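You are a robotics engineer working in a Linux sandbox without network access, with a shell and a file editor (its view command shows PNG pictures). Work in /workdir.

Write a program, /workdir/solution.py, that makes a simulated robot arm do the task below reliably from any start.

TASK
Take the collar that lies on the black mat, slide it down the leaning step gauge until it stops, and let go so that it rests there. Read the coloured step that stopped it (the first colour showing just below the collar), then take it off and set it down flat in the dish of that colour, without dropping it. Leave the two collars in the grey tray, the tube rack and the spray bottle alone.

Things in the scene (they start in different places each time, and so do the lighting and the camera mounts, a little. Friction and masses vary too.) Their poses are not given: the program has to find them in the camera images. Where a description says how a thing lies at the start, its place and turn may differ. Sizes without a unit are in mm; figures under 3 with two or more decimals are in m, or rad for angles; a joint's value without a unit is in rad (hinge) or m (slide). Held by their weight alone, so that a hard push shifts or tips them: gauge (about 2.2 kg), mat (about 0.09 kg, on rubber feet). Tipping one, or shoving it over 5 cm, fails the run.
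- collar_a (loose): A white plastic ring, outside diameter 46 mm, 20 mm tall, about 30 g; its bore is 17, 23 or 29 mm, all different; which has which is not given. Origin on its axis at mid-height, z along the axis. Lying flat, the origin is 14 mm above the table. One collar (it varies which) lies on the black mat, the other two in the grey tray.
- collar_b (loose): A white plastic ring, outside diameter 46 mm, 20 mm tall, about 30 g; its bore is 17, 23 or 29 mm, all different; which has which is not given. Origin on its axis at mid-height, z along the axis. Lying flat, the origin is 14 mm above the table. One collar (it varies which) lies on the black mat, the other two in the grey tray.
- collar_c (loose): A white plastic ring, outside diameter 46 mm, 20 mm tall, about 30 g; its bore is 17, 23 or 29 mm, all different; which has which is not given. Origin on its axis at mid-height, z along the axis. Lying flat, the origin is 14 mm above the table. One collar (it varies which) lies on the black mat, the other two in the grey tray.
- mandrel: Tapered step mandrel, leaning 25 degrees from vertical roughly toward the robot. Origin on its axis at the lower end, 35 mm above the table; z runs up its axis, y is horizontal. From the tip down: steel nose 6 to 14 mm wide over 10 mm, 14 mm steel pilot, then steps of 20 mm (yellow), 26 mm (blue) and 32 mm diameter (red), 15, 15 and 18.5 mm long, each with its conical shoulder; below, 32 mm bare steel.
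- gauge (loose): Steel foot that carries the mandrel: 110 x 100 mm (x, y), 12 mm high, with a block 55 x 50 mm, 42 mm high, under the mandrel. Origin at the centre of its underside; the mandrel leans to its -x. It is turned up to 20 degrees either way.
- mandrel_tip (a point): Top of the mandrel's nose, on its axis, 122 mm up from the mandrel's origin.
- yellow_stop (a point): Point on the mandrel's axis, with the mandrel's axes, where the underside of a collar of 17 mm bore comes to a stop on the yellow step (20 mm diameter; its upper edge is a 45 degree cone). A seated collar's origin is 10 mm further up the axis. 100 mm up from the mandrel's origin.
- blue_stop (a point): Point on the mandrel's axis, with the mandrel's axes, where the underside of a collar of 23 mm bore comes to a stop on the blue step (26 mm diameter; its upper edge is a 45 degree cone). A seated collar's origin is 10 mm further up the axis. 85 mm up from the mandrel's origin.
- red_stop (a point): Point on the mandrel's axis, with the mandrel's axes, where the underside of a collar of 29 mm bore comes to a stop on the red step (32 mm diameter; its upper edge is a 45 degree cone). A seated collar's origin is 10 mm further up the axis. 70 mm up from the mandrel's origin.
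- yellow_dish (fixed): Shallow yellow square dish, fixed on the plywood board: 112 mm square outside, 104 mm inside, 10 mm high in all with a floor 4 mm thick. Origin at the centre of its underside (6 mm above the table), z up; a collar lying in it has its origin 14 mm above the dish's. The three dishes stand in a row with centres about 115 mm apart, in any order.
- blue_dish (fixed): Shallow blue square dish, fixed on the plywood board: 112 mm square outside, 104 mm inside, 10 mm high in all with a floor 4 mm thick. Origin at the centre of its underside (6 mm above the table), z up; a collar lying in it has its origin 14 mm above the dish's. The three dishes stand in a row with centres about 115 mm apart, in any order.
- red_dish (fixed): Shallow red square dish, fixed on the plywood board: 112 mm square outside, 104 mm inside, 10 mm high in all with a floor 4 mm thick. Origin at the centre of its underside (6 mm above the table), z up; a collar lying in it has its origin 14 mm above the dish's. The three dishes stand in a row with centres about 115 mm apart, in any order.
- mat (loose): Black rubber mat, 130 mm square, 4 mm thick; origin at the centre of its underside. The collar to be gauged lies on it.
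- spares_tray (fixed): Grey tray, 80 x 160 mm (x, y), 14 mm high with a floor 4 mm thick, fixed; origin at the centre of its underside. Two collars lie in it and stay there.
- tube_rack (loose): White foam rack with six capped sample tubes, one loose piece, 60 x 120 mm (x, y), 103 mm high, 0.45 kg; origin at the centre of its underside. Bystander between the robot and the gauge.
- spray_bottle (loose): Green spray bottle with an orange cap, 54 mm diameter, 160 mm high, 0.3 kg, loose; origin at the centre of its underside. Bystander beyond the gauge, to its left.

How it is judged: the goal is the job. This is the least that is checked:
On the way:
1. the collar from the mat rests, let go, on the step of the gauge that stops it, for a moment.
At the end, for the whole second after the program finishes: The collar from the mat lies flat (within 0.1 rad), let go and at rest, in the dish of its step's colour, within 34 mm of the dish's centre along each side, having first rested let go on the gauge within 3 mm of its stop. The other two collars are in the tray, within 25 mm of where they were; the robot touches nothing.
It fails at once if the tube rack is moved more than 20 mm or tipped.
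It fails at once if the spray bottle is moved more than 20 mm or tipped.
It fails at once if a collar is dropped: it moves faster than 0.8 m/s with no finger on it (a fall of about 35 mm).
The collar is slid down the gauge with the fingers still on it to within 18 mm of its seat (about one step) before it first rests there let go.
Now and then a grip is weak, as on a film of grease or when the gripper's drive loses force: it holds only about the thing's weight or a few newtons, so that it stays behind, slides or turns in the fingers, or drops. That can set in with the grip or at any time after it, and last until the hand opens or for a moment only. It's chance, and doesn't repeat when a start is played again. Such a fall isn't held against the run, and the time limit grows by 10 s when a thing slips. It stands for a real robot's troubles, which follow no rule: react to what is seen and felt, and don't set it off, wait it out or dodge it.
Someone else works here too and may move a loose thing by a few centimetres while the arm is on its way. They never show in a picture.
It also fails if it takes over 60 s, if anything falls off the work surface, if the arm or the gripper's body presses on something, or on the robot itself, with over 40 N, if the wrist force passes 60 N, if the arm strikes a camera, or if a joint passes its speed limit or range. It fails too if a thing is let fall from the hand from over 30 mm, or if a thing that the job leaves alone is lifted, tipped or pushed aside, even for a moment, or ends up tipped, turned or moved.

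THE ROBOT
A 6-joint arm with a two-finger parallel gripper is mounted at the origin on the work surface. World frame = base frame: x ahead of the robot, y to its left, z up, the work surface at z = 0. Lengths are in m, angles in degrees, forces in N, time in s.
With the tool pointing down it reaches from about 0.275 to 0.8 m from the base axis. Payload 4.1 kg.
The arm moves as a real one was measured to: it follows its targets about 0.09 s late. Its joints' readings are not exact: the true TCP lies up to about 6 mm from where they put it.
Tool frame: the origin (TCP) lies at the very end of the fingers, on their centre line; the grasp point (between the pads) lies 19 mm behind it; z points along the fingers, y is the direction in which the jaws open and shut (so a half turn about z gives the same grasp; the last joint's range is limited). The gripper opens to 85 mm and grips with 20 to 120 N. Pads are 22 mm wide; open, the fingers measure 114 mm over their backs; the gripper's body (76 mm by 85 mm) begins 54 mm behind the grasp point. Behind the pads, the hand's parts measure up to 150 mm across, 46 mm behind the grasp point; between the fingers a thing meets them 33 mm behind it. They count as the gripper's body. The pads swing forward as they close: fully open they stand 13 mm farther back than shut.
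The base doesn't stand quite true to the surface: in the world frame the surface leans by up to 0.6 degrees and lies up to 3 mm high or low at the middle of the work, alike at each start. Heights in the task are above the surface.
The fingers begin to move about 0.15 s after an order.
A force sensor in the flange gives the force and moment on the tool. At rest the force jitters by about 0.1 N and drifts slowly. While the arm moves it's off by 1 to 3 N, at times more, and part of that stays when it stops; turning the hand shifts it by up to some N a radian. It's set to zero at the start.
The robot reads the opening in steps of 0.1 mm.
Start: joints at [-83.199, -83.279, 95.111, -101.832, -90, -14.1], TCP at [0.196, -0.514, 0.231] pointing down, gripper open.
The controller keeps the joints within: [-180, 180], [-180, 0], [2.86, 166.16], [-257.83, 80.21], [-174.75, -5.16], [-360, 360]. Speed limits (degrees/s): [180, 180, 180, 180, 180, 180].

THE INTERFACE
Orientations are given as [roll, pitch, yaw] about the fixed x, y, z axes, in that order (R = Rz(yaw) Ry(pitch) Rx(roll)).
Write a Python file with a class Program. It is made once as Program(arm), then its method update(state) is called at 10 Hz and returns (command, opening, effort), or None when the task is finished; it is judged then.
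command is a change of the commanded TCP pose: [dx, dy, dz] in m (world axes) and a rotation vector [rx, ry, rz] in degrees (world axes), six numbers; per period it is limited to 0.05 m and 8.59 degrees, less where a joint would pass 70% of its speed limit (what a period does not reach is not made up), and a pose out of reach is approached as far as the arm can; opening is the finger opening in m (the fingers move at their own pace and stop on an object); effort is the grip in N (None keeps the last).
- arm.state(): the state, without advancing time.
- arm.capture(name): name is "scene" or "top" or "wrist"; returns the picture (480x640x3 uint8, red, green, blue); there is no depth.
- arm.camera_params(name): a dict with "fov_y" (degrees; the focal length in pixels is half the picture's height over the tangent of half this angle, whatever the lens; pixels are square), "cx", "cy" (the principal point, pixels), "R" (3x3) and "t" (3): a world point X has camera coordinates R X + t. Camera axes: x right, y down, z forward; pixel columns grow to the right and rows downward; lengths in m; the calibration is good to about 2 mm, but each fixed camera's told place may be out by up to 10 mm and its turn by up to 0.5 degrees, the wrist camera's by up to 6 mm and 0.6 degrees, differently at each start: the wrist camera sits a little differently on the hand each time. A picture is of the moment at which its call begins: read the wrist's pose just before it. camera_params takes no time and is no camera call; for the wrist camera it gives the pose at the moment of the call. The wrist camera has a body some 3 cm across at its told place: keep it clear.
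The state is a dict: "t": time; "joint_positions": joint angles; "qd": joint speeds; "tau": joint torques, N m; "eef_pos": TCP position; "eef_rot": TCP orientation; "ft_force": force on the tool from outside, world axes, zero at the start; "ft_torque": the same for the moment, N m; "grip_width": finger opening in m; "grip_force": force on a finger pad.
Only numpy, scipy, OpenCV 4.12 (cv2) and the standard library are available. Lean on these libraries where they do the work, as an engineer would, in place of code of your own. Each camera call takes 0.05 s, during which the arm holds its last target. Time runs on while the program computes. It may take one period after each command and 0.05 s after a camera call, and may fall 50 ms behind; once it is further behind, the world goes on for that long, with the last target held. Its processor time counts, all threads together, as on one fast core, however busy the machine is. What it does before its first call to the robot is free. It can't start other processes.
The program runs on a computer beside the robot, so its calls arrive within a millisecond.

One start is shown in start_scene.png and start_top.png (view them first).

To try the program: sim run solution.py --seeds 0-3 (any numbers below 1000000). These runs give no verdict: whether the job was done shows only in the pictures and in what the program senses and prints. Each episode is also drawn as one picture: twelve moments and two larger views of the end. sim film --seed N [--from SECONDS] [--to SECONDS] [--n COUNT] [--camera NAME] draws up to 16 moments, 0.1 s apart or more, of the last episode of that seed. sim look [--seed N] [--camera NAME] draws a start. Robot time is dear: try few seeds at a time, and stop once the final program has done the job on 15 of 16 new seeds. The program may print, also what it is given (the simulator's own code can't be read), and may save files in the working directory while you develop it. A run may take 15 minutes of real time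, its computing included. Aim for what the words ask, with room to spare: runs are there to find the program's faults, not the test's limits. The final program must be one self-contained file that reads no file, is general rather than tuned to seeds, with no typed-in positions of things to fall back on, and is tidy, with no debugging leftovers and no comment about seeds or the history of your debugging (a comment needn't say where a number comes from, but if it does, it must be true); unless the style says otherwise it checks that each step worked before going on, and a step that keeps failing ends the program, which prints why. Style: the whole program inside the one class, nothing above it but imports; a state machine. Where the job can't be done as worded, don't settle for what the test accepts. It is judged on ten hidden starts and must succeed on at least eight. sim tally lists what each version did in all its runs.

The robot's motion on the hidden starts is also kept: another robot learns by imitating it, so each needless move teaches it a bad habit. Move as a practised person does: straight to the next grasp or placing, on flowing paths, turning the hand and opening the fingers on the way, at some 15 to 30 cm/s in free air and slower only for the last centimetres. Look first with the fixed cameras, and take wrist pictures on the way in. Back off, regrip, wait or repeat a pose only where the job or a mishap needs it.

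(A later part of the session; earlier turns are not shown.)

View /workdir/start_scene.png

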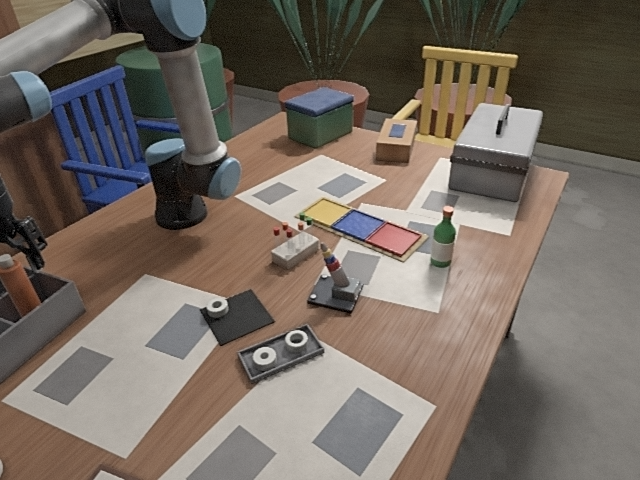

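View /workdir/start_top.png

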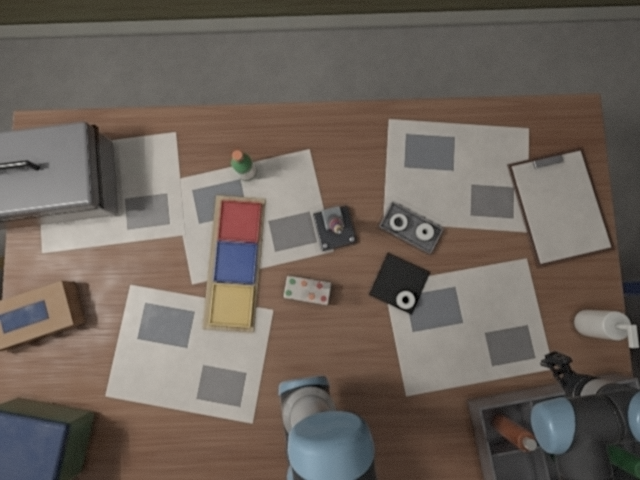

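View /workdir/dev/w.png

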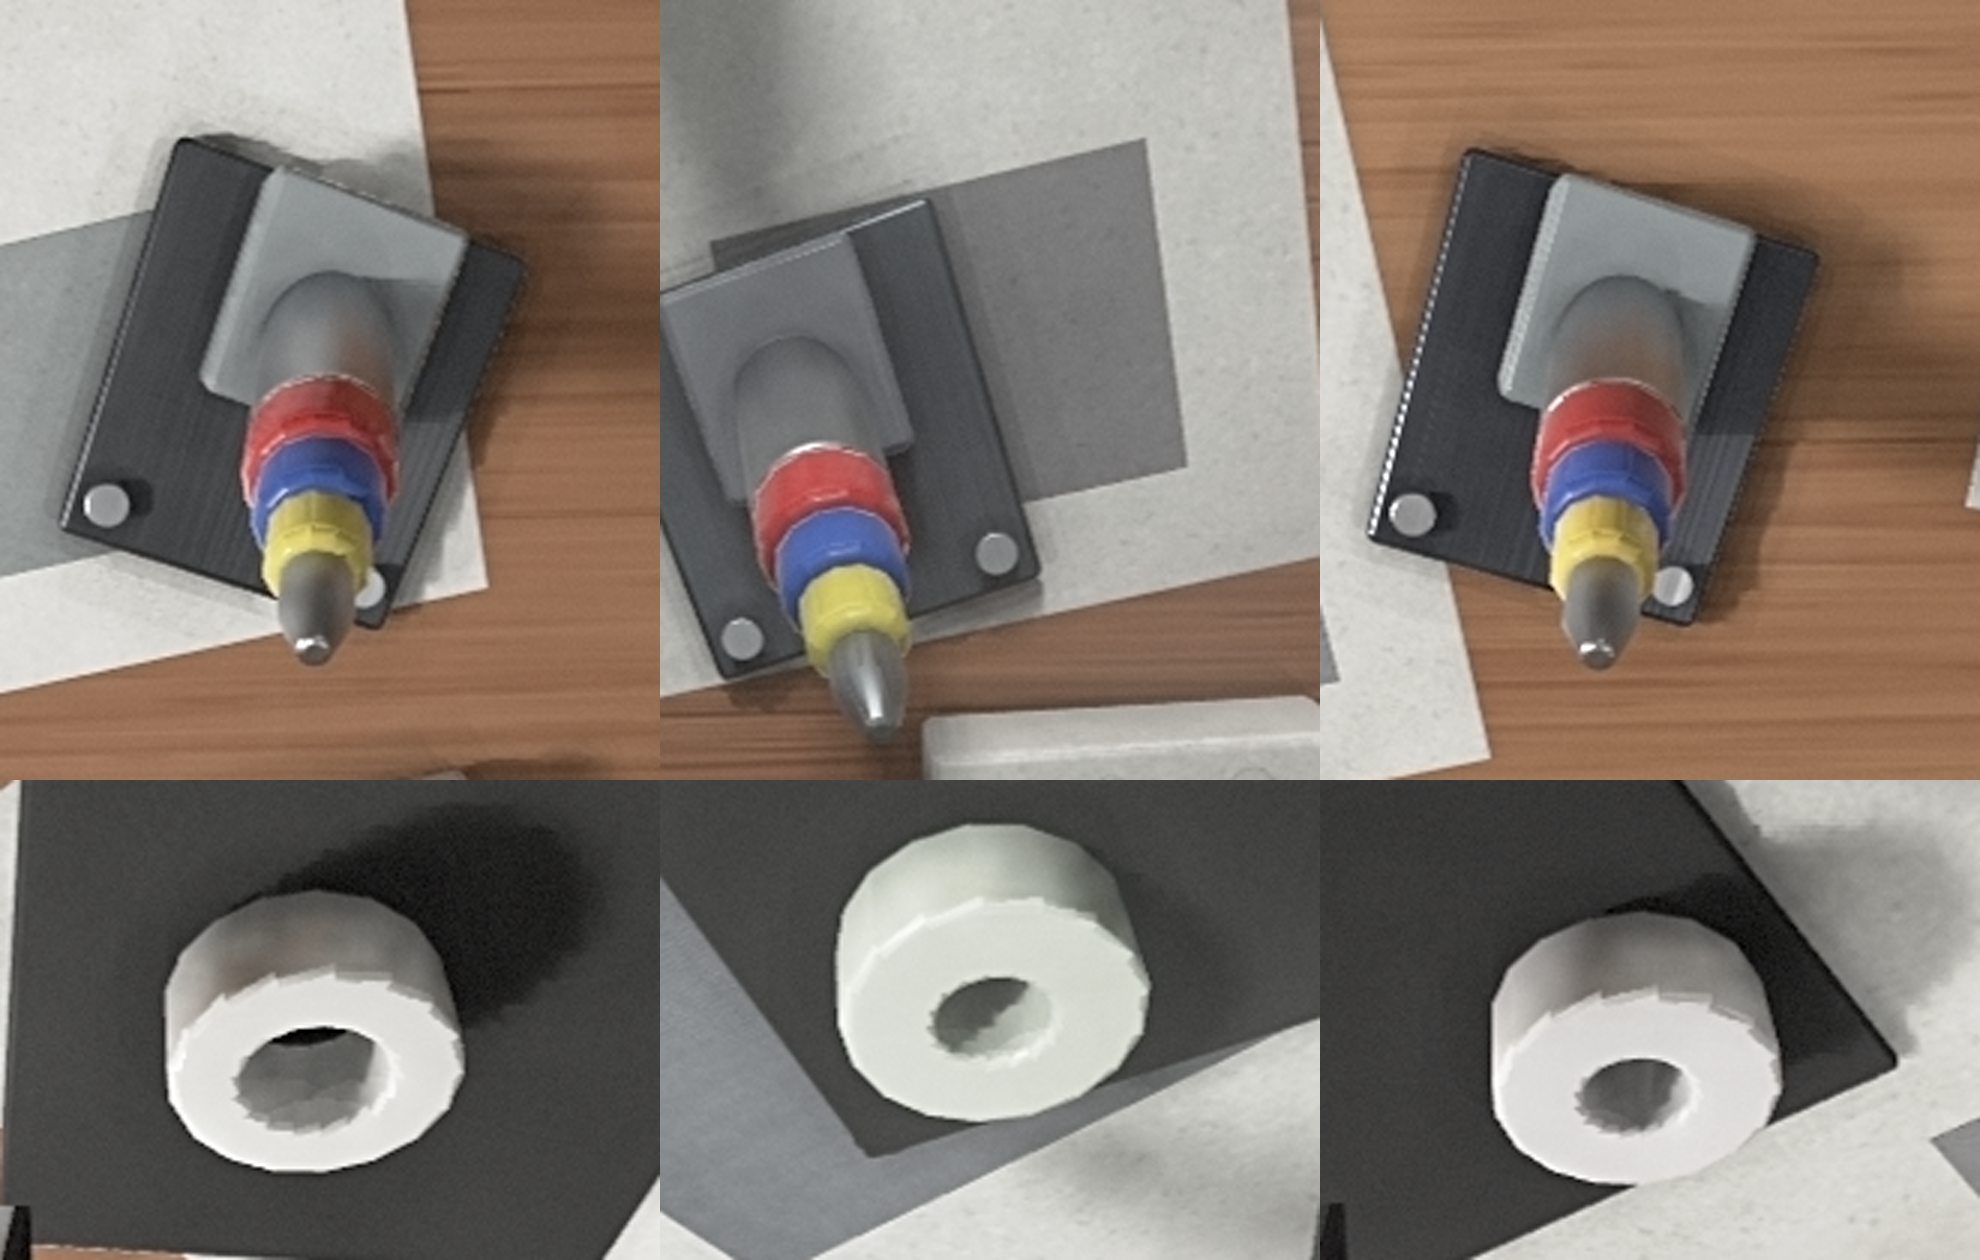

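```bash
cd /workdir; cat > dev/vis.py <<'E'
import cv2, numpy as np
from types import SimpleNamespace as NS
from scipy.spatial.transform import Rotation as Ro
def H(R,p):
    T=np.eye(4);T[:3,:3]=R;T[:3,3]=p;return T
def mkview(img,p):
    f=240/np.tan(np.radians(p['fov_y']/2)); K=np.array([[f,0,p['cx']],[0,f,p['cy']],[0,0,1]])
    g=cv2.GaussianBlur(np.sqrt(img.astype('f4')+8),(0,0),.8)
    gx=cv2.Sobel(g,-1,1,0,scale=1/8);gy=cv2.Sobel(g,-1,0,1,scale=1/8)
    return NS(img=img,P=K@np.c_[p['R'],p['t']],gx=gx,gy=gy)
def line(a,b,n):
    q=np.linspace(a,b,n+1);return np.stack([q[:-1],q[1:]],1)
def arc(r,h,a0,a1,n):
    a=np.linspace(a0,a1,n+1);q=np.c_[r*np.cos(a),r*np.sin(a),np.full(n+1,h)];return np.stack([q[:-1],q[1:]],1)
def eye(P): return -np.linalg.solve(P[:,:3],P[:,3])
def proj(P,X):
    q=X@P[:,:3].T+P[:,3];return q[...,:2]/q[...,2:]
def sample(P,seg):
    q=proj(P,seg);t=q[:,1]-q[:,0];n=np.c_[-t[:,1],t[:,0]]/(np.linalg.norm(t,axis=1)[:,None]+1e-9);return q.mean(1),n
def strength(v,uv,n):
    m=uv.astype('f4');gx=cv2.remap(v.gx,m,None,cv2.INTER_LINEAR);gy=cv2.remap(v.gy,m,None,cv2.INTER_LINEAR)
    n=n.astype('f4');d=gx*n[:,None,:1]+gy*n[:,None,1:];return np.sqrt(np.einsum('ijk,ijk->ij',d,d))
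def sweep(v,P,seg,T,shifts):
    uv,n=sample(P@T,seg);X=seg.mean(1)@T[:3,:3].T+T[:3,3]
    s=strength(v,proj(P,X[:,None]+shifts),n);sc=(s/(s+.5)).mean(0);k=sc.argmax();return H(T[:3,:3],T[:3,3]+shifts[k]),sc[k]
def fit(v,P,model,T0,cov,start=None,reaches=(6,4,2.5,2.5)):
    T=(T0 if start is None else start).copy();info0=np.linalg.inv(cov)
    for reach in reaches:
        seg=model(eye(P@T));uv,n=sample(P@T,seg);o=np.arange(-reach-.5,reach+.6,.5)
        s=strength(v,uv[:,None]+o[:,None]*n[:,None],n)
        c=s[:,1:-1];pk=(c>=s[:,:-2])&(c>s[:,2:])
        k=(pk*c/(c+.5)*np.exp(-.5*(o[1:-1]/reach)**2)).argmax(1);i=np.arange(len(k))
        a,b,c_=s[i,k],s[i,k+1],s[i,k+2]
        e=o[k+1]+.25*np.clip((a-c_)/np.minimum(a-2*b+c_,-1e-6),-1,1);w=pk[i,k]*np.clip((b-.12)/.4,0,1)
        arm=seg.mean(1)@T[:3,:3].T;depth=(arm+T[:3,3])@P[2,:3]+P[2,3]
        g=(n@P[:2,:3]-(n*uv).sum(1)[:,None]*P[2,:3])/depth[:,None];J=np.c_[g,np.cross(arm,g)]
        back=np.r_[T0[:3,3]-T[:3,3],Ro.from_matrix(T0[:3,:3]@T[:3,:3].T).as_rotvec()];d=np.zeros(6)
        for _ in range(5):
            W=w/(1+((e-J@d)/(.35*reach))**2)/1.5**2
            info=info0+J.T@(W[:,None]*J);d=np.linalg.solve(info,J.T@(W*e)+info0@back)
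        T=H(Ro.from_rotvec(d[3:]).as_matrix()@T[:3,:3],T[:3,3]+d[:3])
    res=e-J@d
    fit.dbg=(uv,n,e,w,res)
    return T,np.linalg.inv(info),np.mean((w>.2)&(np.abs(res)<1.2))
def grid(r,s):
    ax=[np.arange(-a,a+1e-9,b) for a,b in zip(r,np.broadcast_to(s,3))];return np.stack(np.meshgrid(*ax),-1).reshape(-1,3)
def pads(w,z0=-.013):
    out=[];L=.0375
    for s in(-1,1):
        g=s*w/2;b=g+s*.0075;m=g+s*.0013
        out+=[line([.011,g,z0],[.011,b,z0],8),line([.011,g,z0],[-.011,g,z0],8),line([-.011,g,z0],[-.011,g,z0-L],8),
              line([.011,b,z0],[.011,b,z0-L],8),line([.011,m,z0],[.011,m,z0-L],8),line([.011,m,z0-L],[.011,b,z0-L],4)]
    return np.concatenate(out)
def flanks(c,r0,h0,r1,h1,n):
    az=np.arctan2(c[1],c[0]);d=np.hypot(c[0],c[1]);k=(r1-r0)/(h1-h0)
    half=np.arccos(np.clip((r0+k*(c[2]-h0))/d,-1,1))
    return np.concatenate([line([r0*np.cos(a),r0*np.sin(a),h0],[r1*np.cos(a),r1*np.sin(a),h1],n) for a in(az-half,az+half)])
def collar(c,bore=None):
    az=np.arctan2(c[1],c[0]);r=.023
    o=[arc(r,.01,az+1.5,az+2*np.pi-1.5,24),arc(r,-.01,az-1.4,az+1.4,22),flanks(c,r,-.01,r,.01,4)]
    if bore:o.append(arc(bore/2,.01,0,2*np.pi,20))
    return np.concatenate(o)
s25,c25=np.sin(np.radians(25)),np.cos(np.radians(25))
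def mandrel(c,fx=None):
    # origin: tip, z along the axis
    c=c+[0,0,.122];az=np.arctan2(c[1],c[0])
    o=[flanks(c,.007,.112,.003,.122,3),flanks(c,.007,.104,.007,.112,3),arc(.003,.122,az+2,az+4.28,3)]
    for r,lo,hi in((.010,.0865,.0985),(.013,.0715,.0835),(.016,.053,.0685)):
        o+=[flanks(c,r,lo,r,hi,5),arc(r,lo,az-1.3,az+1.3,12)]
    o.append(arc(.007,.1015,az-1.3,az+1.3,8))
    if fx is not None:
        Rl=Ro.from_euler('y',-25,degrees=True).as_matrix()
        q=np.array([[.055,.05,0],[-.055,.05,0],[-.055,-.05,0],[.055,-.05,0]])+[-fx,0,.012-.035]
        o+=[line(q[i],q[i+1],14)@Rl for i in range(3)]
    return np.concatenate(o)-[0,0,.122]
def draw(v,P,seg,box=None,z=4):
    q=proj(P,seg);lo=np.maximum(q.reshape(-1,2).min(0).astype(int)-15,0) if box is None else np.array(box[:2]);sz=box[2:] if box else None
    im=cv2.warpAffine(v.img[:,:,::-1].copy(),np.array([[z,0,-z*lo[0]],[0,z,-z*lo[1]]],float),(sz[0]*z,sz[1]*z),flags=cv2.INTER_CUBIC)
    for a in q.mean(1):cv2.circle(im,tuple(((a-lo)*z).round().astype(int).tolist()),1,(0,255,0),-1)
    return im
def tool(st): return H(Ro.from_euler('xyz',st['eef_rot'],degrees=True).as_matrix(),st['eef_pos'])
def calib(v,st):
    P=v.P@tool(st);seg=pads(st['grip_width'])
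    T,sc=sweep(v,P,seg,np.eye(4),grid([.007]*3,[.001,.001,.002]))
    T,cov,sup=fit(v,P,lambda c:seg,np.eye(4),np.diag([.004]*3+[.006]*3)**2,T,(4,2.5,2,2))
    return T,sup,P,seg
E
cat > dev/t1.py <<'E'
import sys;sys.path.insert(0,'dev')
from vis import *
import pickle,glob,time
np.set_printoptions(precision=2,suppress=True,linewidth=150)
ims=[];rs=[]
for f in sorted(glob.glob('data/s0_*.pkl')):
    d=pickle.load(open(f,'rb'));t=time.time();v=mkview(d['wrist'],d['wrist_p']);t1=time.time()
    T,sup,P,seg=calib(v,d['st']);print(T[:3,3]*1e3,Ro.from_matrix(T[:3,:3]).as_rotvec(degrees=True),round(sup,2),t1-t,time.time()-t1)
    ims.append(draw(v,P@T,seg,[210,300,400,160]));rs.append(fit.dbg[4])
print(np.median(rs,0).reshape(2,-1))
cv2.imwrite('dev/w.png',np.vstack(ims[:3]))
for k in range(3):
  pics=pickle.load(open('data/e1_%02d.pkl'%k,'rb'))[1]
  for _,st,p,im in pics[:9:2]:
    T,sup,P,seg=calib(mkview(im,p),st);print(k,T[:3,3]*1e3,Ro.from_matrix(T[:3,:3]).as_rotvec(degrees=True),round(sup,2))
E
python3 dev/t1.py
```

View /workdir/dev/w.png

```text
[-4.37  1.82 -4.17] [ 0.19  0.02 -0.28] 0.69 0.008177518844604492 0.017818212509155273
[-2.07 -3.48 -6.2 ] [-0.05 -0.04 -0.09] 0.6 0.005539655685424805 0.014126062393188477
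[-0.64  0.19 -4.96] [ 0.08 -0.17 -0.26] 0.73 0.0043942928314208984 0.01233363151550293
[ 3.65  1.76 -0.42] [ 0.21 -0.07 -0.3 ] 0.57 0.004050493240356445 0.010167360305786133
[-6.    1.04 -1.39] [-0.04 -0.04  0.04] 0.6 0.0034401416778564453 0.01068258285522461
[-0.18  0.29  2.53] [ 0.21 -0.09 -0.27] 0.61 0.002742767333984375 0.010133028030395508
[-0.19 -0.79 -6.27] [ 0.12  0.02 -0.11] 0.58 0.003563404083251953 0.009479045867919922
[-0.85  1.98 -7.55] [ 0.01 -0.02 -0.2 ] 0.62 0.002835512161254883 0.009839773178100586
[-3.31 -1.79 -2.78] [-0.08 -0.1   0.19] 0.58 0.002958536148071289 0.01027679443359375
[-1.41  2.77 -3.41] [ 0.14 -0.04 -0.09] 0.65 0.0023293495178222656 0.010092020034790039
[-6.15  2.06 -0.37] [ 0.03 -0.07  0.04] 0.69 0.003505229949951172 0.009909629821777344
[-3.66 -3.12 -1.66] [ 0.09 -0.04 -0.18] 0.51 0.0035855770111083984 0.009569168090820312
[[ 0.11  0.08 -0.25 -0.14 -0.13 -0.1  -0.14 -0.78 -0.26 -0.37 -0.34 -0.44 -0.28 -0.2   0.04  0.7   1.04  1.15  1.2   1.    0.12  0.03  0.18 -0.01
  -1.36 -1.4  -1.18 -1.24 -0.83 -0.8  -0.38 -0.2   0.97  1.16  0.78  0.58  0.95  0.48  0.58 -0.39  0.14 -0.2  -0.34  0.48]
 [ 0.07  0.24  0.21  0.94 -1.15  0.38  0.31  1.35 -0.3   0.34  0.41  0.44  0.53  0.57  0.04  0.08 -0.97 -1.02 -0.97 -0.73 -0.27 -0.32 -0.76 -2.02
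  -0.67 -0.78 -0.84 -1.2  -1.02 -1.26 -1.4  -1.32  0.18  0.16  0.1   0.03 -0.08  0.18  0.11 -0.32 -0.75 -0.46 -0.18  0.22]]
0 [-4.39  1.83 -4.14] [ 0.19  0.03 -0.29] 0.72
0 [-4.22  1.93 -4.21] [ 0.09 -0.06 -0.31] 0.69
0 [-4.16  1.97 -4.14] [ 0.1  -0.12 -0.31] 0.67
0 [-4.09  2.07 -3.68] [-0.   -0.21 -0.02] 0.64
0 [-4.2   2.07 -4.  ] [ 0.07 -0.17 -0.17] 0.62
1 [-2.08 -3.48 -6.19] [-0.05 -0.03 -0.1 ] 0.59
1 [-7.04 -4.91  3.04] [-0.03  0.   -0.06] 0.53
1 [-2.62 -3.09 -5.06] [0.14 0.05 0.01] 0.57
1 [-2.61 -3.05 -5.14] [0.14 0.06 0.02] 0.57
1 [-2.74 -3.13 -4.84] [ 0.2   0.05 -0.04] 0.57
2 [-6.    1.03 -1.39] [-0.04 -0.04  0.04] 0.6
2 [-5.84  1.02 -0.98] [-0.03 -0.05 -0.06] 0.66
2 [-5.95  1.13 -0.84] [ 0.04 -0.07  0.03] 0.64
2 [-5.77  1.01 -1.1 ] [-0.07 -0.05  0.04] 0.62
2 [-5.92  1.05 -1.25] [-0.05 -0.08  0.07] 0.69
```

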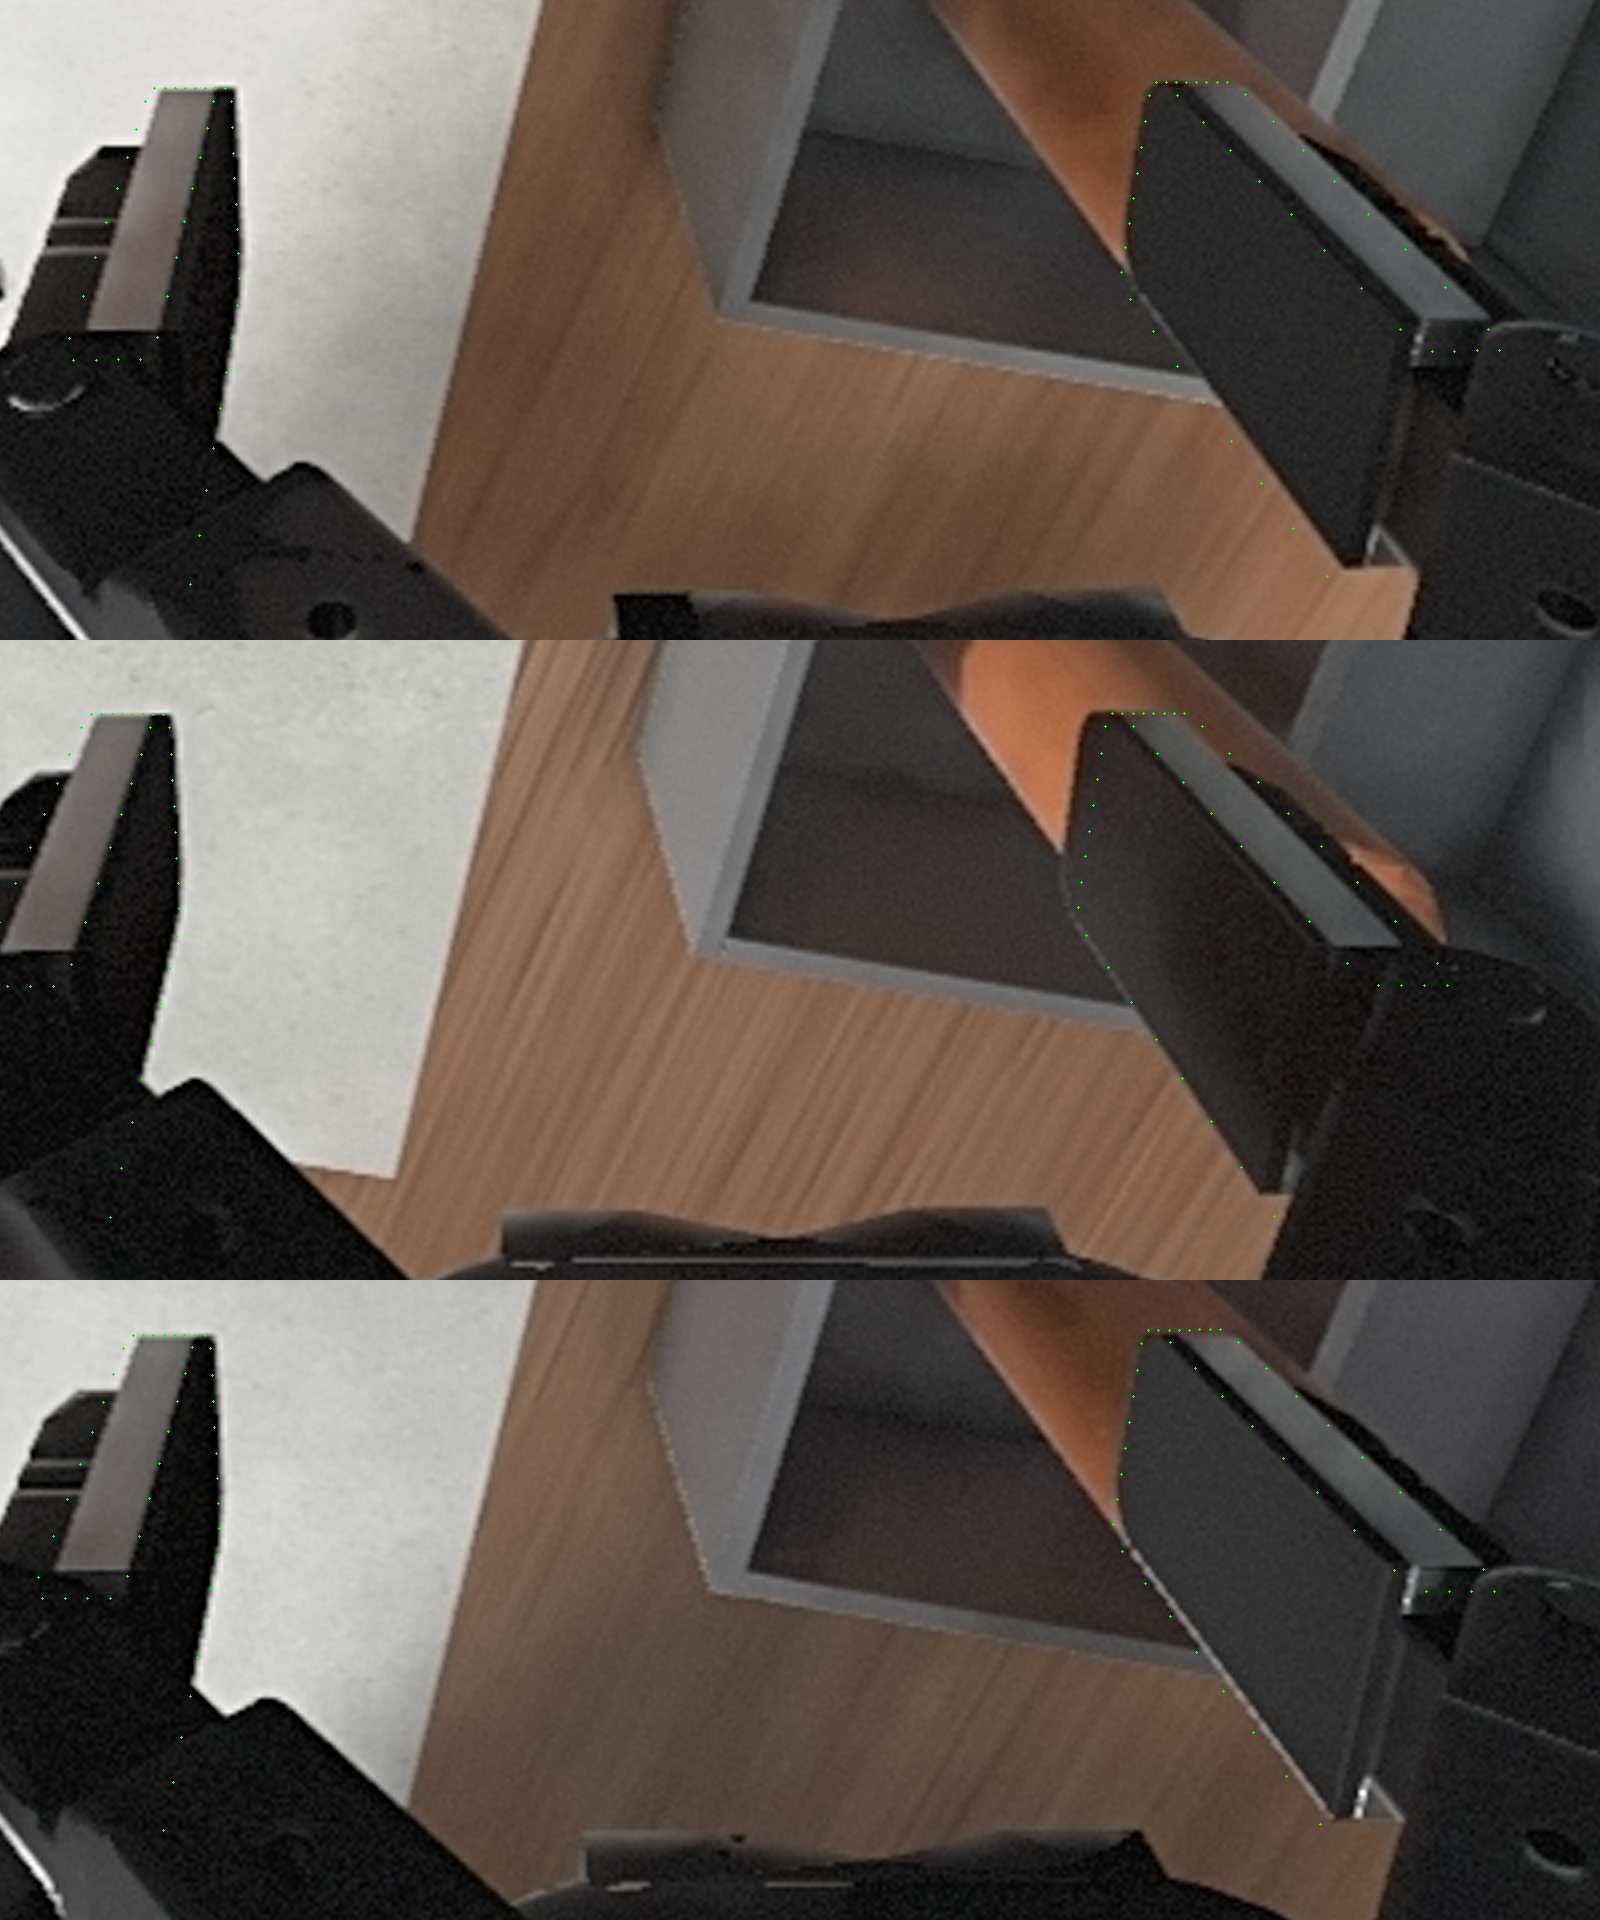

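```bash
cd /workdir; cat > dev/t2.py <<'E'
import sys;sys.path.insert(0,'dev')
from vis import *
import pickle,glob,time
np.set_printoptions(precision=2,suppress=True,linewidth=150)
def pads2(w,q,z0=-.013):
    dg,xh,m_,b_,L,xf=q*1e-3;out=[]
    for s in(-1,1):
        g=s*(w/2+dg);b=g+s*b_;m=g+s*m_
        out+=[line([xh,g,z0],[xh,b,z0],6),line([xh,g,z0],[-xf,g,z0],8),line([-xf,g,z0],[-xf,g,z0-(.02 if s<0 else .034)],8),
              line([xh,b,z0],[xh,b,z0-L],8),line([xh,m,z0],[xh,m,z0-L],8),line([xh,m,z0-L],[xh,b,z0-L],4)]
    return np.concatenate(out)
V=[]
for f in sorted(glob.glob('data/s0_*.pkl')):
    d=pickle.load(open(f,'rb'));v=mkview(d['wrist'],d['wrist_p']);V.append((v,v.P@tool(d['st']),d['st']['grip_width']))
for k in range(3):
  pics=pickle.load(open('data/e1_%02d.pkl'%k,'rb'))[1]
  for _,st,p,im in pics[4:9:2]:
    v=mkview(im,p);V.append((v,v.P@tool(st),st['grip_width']))
from scipy.optimize import least_squares
q=np.array([0,11,1.3,7,34.5,11.])
for it in range(5):
    M=[];ims=[];x0=[]
    for v,P,w in V:
        seg=pads2(.085,q);T,sc=sweep(v,P,seg,np.eye(4),grid([.008]*3,[.001,.001,.002]))
        T,cov,sup=fit(v,P,lambda c:seg,np.eye(4),np.diag([.004]*3+[.006]*3)**2,T,(4,3,3))
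        uv,n,e,wt,res=fit.dbg;M.append((P,uv+e[:,None]*n,n,wt));x0+=[*T[:3,3]*1e3,*Ro.from_matrix(T[:3,:3]).as_rotvec()*1e3]
        ims.append(draw(v,P@T,seg,[210,300,400,160]))
        if it==4:print(T[:3,3]*1e3,Ro.from_matrix(T[:3,:3]).as_rotvec(degrees=True),round(sup,2),round(sc,2))
    def f(x):
        seg=pads2(.085,x[:6]).mean(1);r=[[x[0]*float(sys.argv[1])]]
        for (P,t,n,wt),y in zip(M,x[6:].reshape(-1,6)*1e-3):
            r+=[((proj(P@H(Ro.from_rotvec(y[3:]).as_matrix(),y[:3]),seg)-t)*n).sum(1)*wt,y[3:]/.006*.5]
        return np.concatenate(r)
    x=least_squares(f,np.r_[q,x0],loss='cauchy',f_scale=.7,max_nfev=15).x;q=x[:6];print(q,x[6:].reshape(-1,6)[:12].mean(0))
cv2.imwrite('dev/w.png',np.vstack(ims[:3]))
E
python3 dev/t2.py 0.01|tail -1; python3 dev/t2.py 100
```

View /workdir/dev/w.png

```text
[   -0.   -1097.99    37.74   134.6    653.13  1494.52] [0. 0. 0. 0. 0. 0.]
[-0.02 10.57  1.88  7.05 34.23 10.45] [-1.25  0.2  -4.1   0.8  -4.1   0.18]
[  834.76 -1197.72    43.63   150.04   708.57  1621.83] [-129.95  481.25 2490.51    8.43   -6.15    4.2 ]
[    0.48 -1197.72    43.63   150.04   708.57  1621.83] [0. 0. 0. 0. 0. 0.]
[    0.   -1197.72    43.63   150.04   708.57  1621.83] [0. 0. 0. 0. 0. 0.]
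[0. 0. 0.] [0. 0. 0.] 0.0 0.0
[0. 0. 0.] [0. 0. 0.] 0.0 0.0
[0. 0. 0.] [0. 0. 0.] 0.0 0.0
[0. 0. 0.] [0. 0. 0.] 0.0 0.0
[0. 0. 0.] [0. 0. 0.] 0.0 0.0
[0. 0. 0.] [0. 0. 0.] 0.0 0.0
[0. 0. 0.] [0. 0. 0.] 0.0 0.0
[0. 0. 0.] [0. 0. 0.] 0.0 0.0
[0. 0. 0.] [0. 0. 0.] 0.0 0.0
[0. 0. 0.] [0. 0. 0.] 0.0 0.0
[0. 0. 0.] [0. 0. 0.] 0.0 0.0
[0. 0. 0.] [0. 0. 0.] 0.0 0.0
[0. 0. 0.] [0. 0. 0.] 0.0 0.0
[0. 0. 0.] [0. 0. 0.] 0.0 0.0
[0. 0. 0.] [0. 0. 0.] 0.0 0.0
[0. 0. 0.] [0. 0. 0.] 0.0 0.0
[0. 0. 0.] [0. 0. 0.] 0.0 0.0
[0. 0. 0.] [0. 0. 0.] 0.0 0.0
[0. 0. 0.] [0. 0. 0.] 0.0 0.0
[0. 0. 0.] [0. 0. 0.] 0.0 0.0
[0. 0. 0.] [0. 0. 0.] 0.0 0.0
[   -0.   -1197.72    43.63   150.04   708.57  1621.83] [0. 0. 0. 0. 0. 0.]
```

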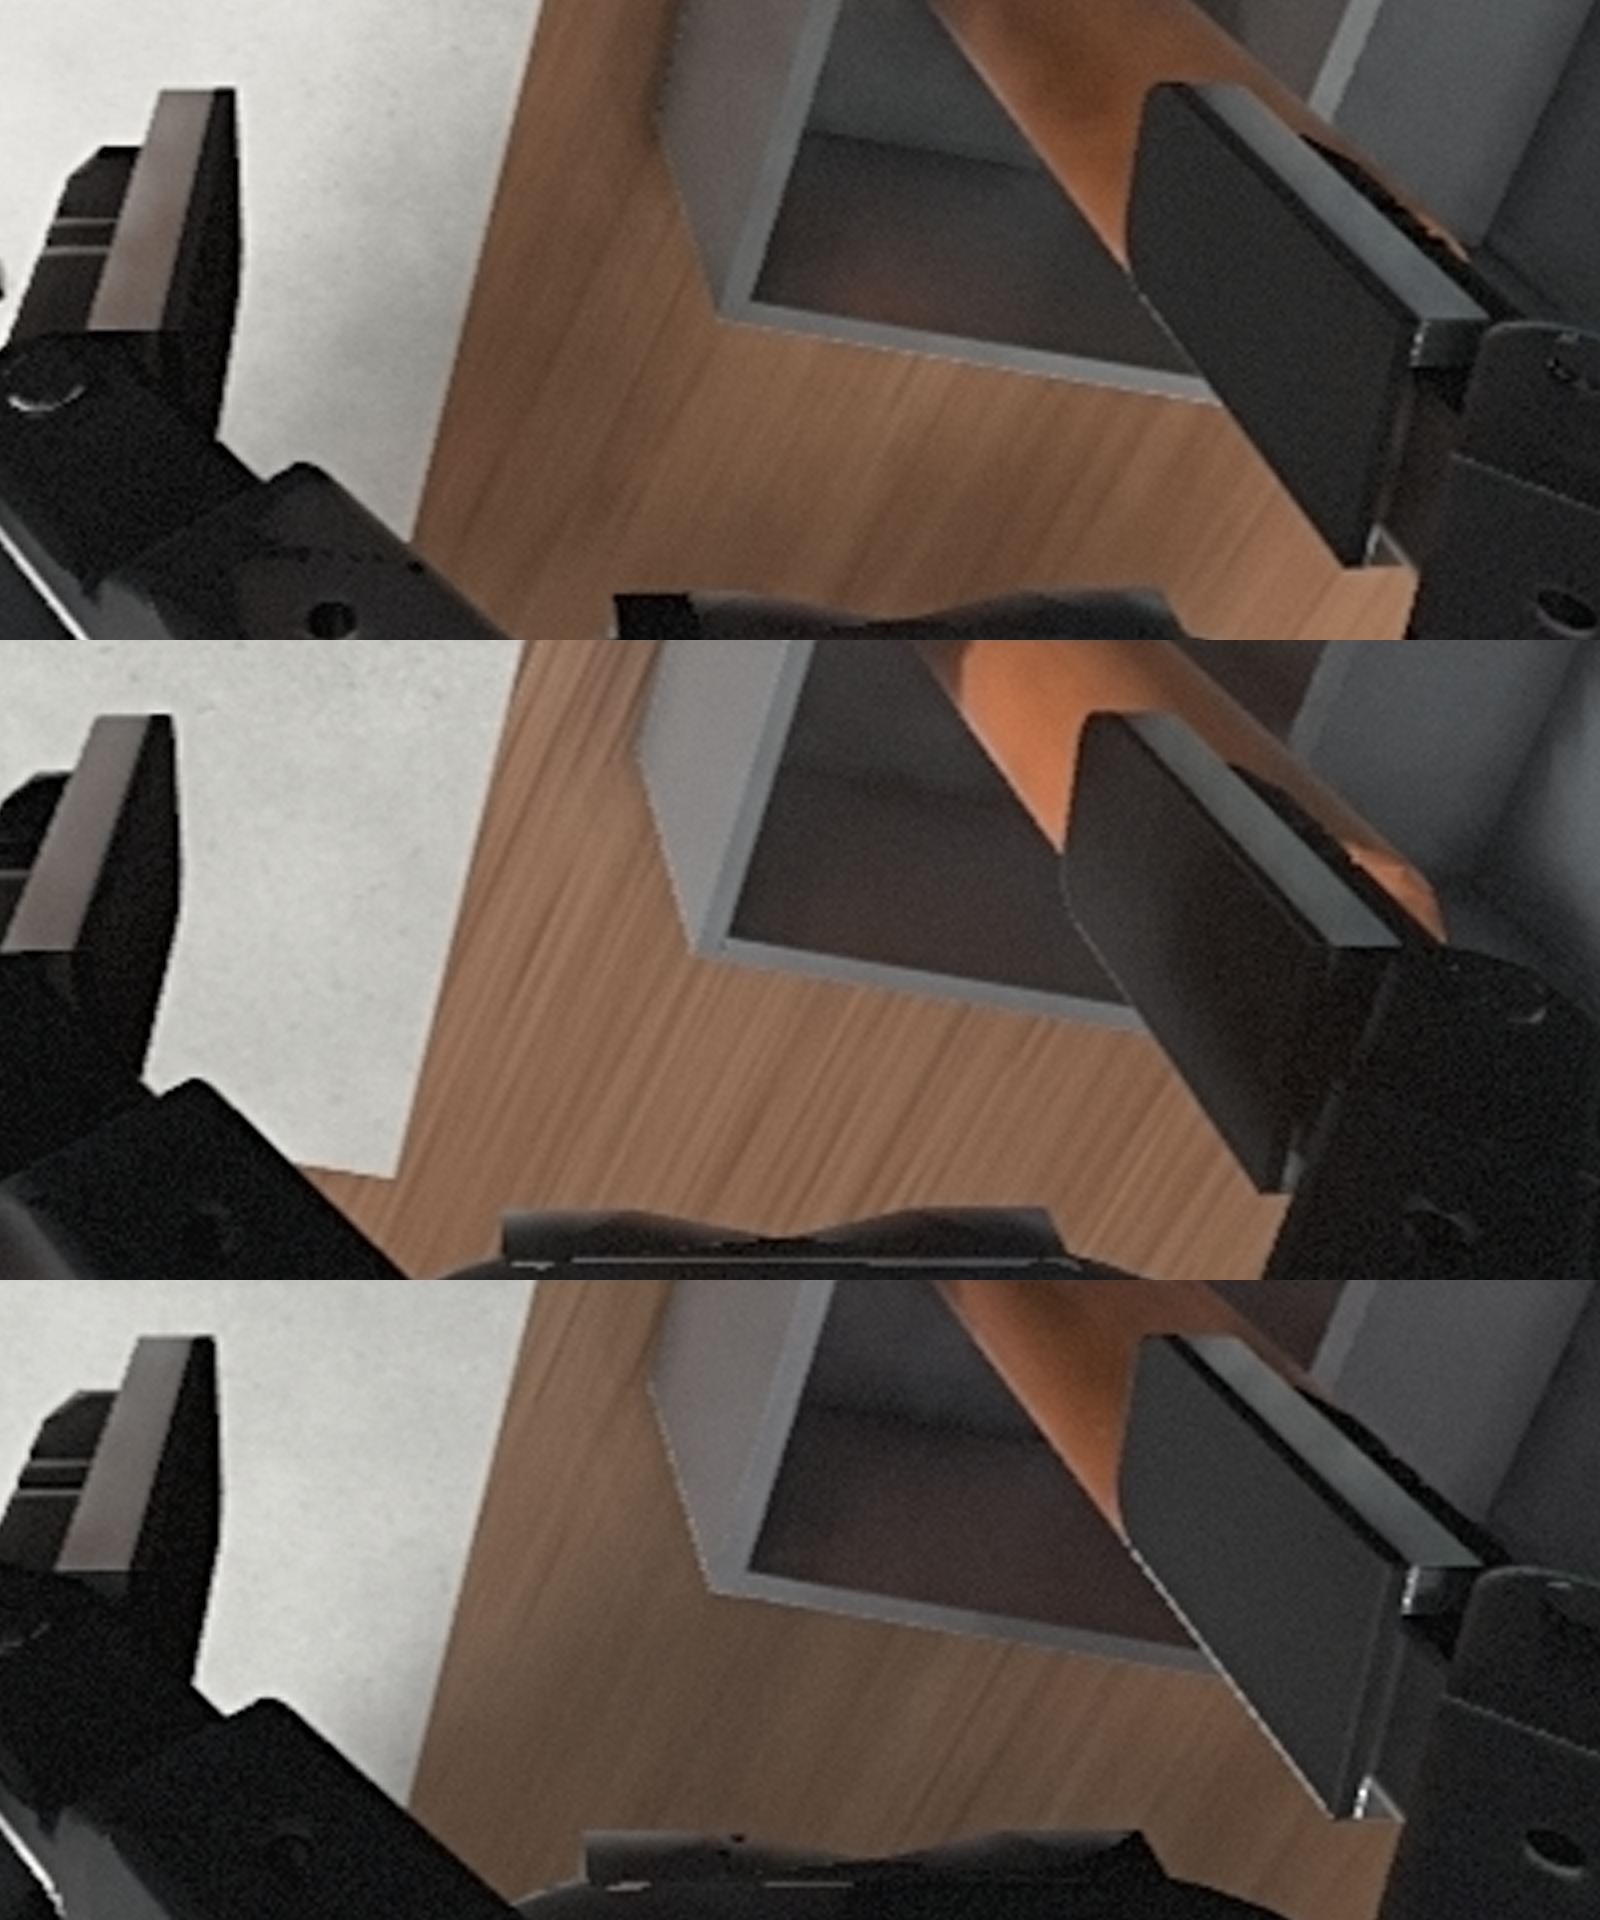

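```bash
cd /workdir; sed -i 's/dg,xh,m_,b_,L,xf=q\*1e-3;/dg,xh,m_,b_,L,xf=q*1e-3;dg=0;/; s/y\[3:\]\/.006\*.5\]/y[3:]\/.006*.5,y[:3]*10]/' dev/t2.py; python3 dev/t2.py 1
```

View /workdir/dev/w.png

```text
[ 0.    8.08  1.92  7.1  34.29 12.89] [ 1.12  0.19 -3.99  2.81 -5.99  1.63]
[ 0.    8.25  2.05  7.19 34.23 12.64] [ 1.02  0.22 -4.02  5.75 -5.27  2.63]
[ 0.    8.15  2.06  7.2  34.32 12.71] [ 0.96  0.16 -3.71  6.32 -5.63  2.43]
[ 0.    8.12  2.08  7.23 34.36 12.71] [ 0.97  0.17 -3.67  6.65 -5.89  2.82]
[-1.97  1.95 -3.48] [ 0.31  0.02 -0.16] 0.85 0.65
[-0.03 -3.69 -4.44] [ 0.27 -0.19 -0.04] 0.88 0.7
[ 2.71  0.57 -5.93] [ 0.31 -0.18 -0.08] 0.88 0.73
[ 6.11  1.71 -0.23] [ 0.21 -0.08  0.07] 0.83 0.73
[-2.23  1.15 -3.05] [ 0.04 -0.05  0.32] 0.86 0.72
[3.44 0.37 1.09] [ 0.32 -0.24 -0.21] 0.83 0.68
[ 2.36 -1.34 -4.92] [ 0.14 -0.23 -0.19] 0.87 0.69
[ 2.29  2.13 -7.67] [ 0.31 -0.17 -0.09] 0.9 0.7
[ 0.75 -1.71 -4.88] [-0.1  -0.07  0.28] 0.89 0.72
[ 2.36  2.75 -5.17] [0.15 0.03 0.04] 0.86 0.66
[-2.47  1.98 -1.86] [-0.01 -0.09  0.22] 0.88 0.71
[-1.25 -3.47 -0.57] [ 0.34 -0.1  -0.17] 0.9 0.72
[-1.04  2.37 -4.67] [ 0.43 -0.1  -0.17] 0.92 0.67
[-1.08  2.3  -4.46] [ 0.52 -0.08 -0.1 ] 0.9 0.65
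[-1.04  2.33 -4.56] [ 0.51 -0.08 -0.08] 0.88 0.67
[-0.32 -3.68 -3.52] [ 0.3  -0.08 -0.12] 0.88 0.68
[-0.33 -3.72 -3.51] [ 0.29 -0.1  -0.16] 0.82 0.66
[-0.34 -3.69 -3.55] [ 0.29 -0.13 -0.14] 0.87 0.67
[-2.52  1.3  -2.26] [-0.06  0.02  0.3 ] 0.86 0.73
[-2.59  1.3  -2.07] [0.   0.04 0.27] 0.86 0.69
[-2.63  1.27 -2.13] [ 0.04 -0.03  0.25] 0.88 0.71
[ 0.    8.07  2.11  7.26 34.39 12.71] [ 0.97  0.16 -3.61  7.24 -6.07  3.18]
```

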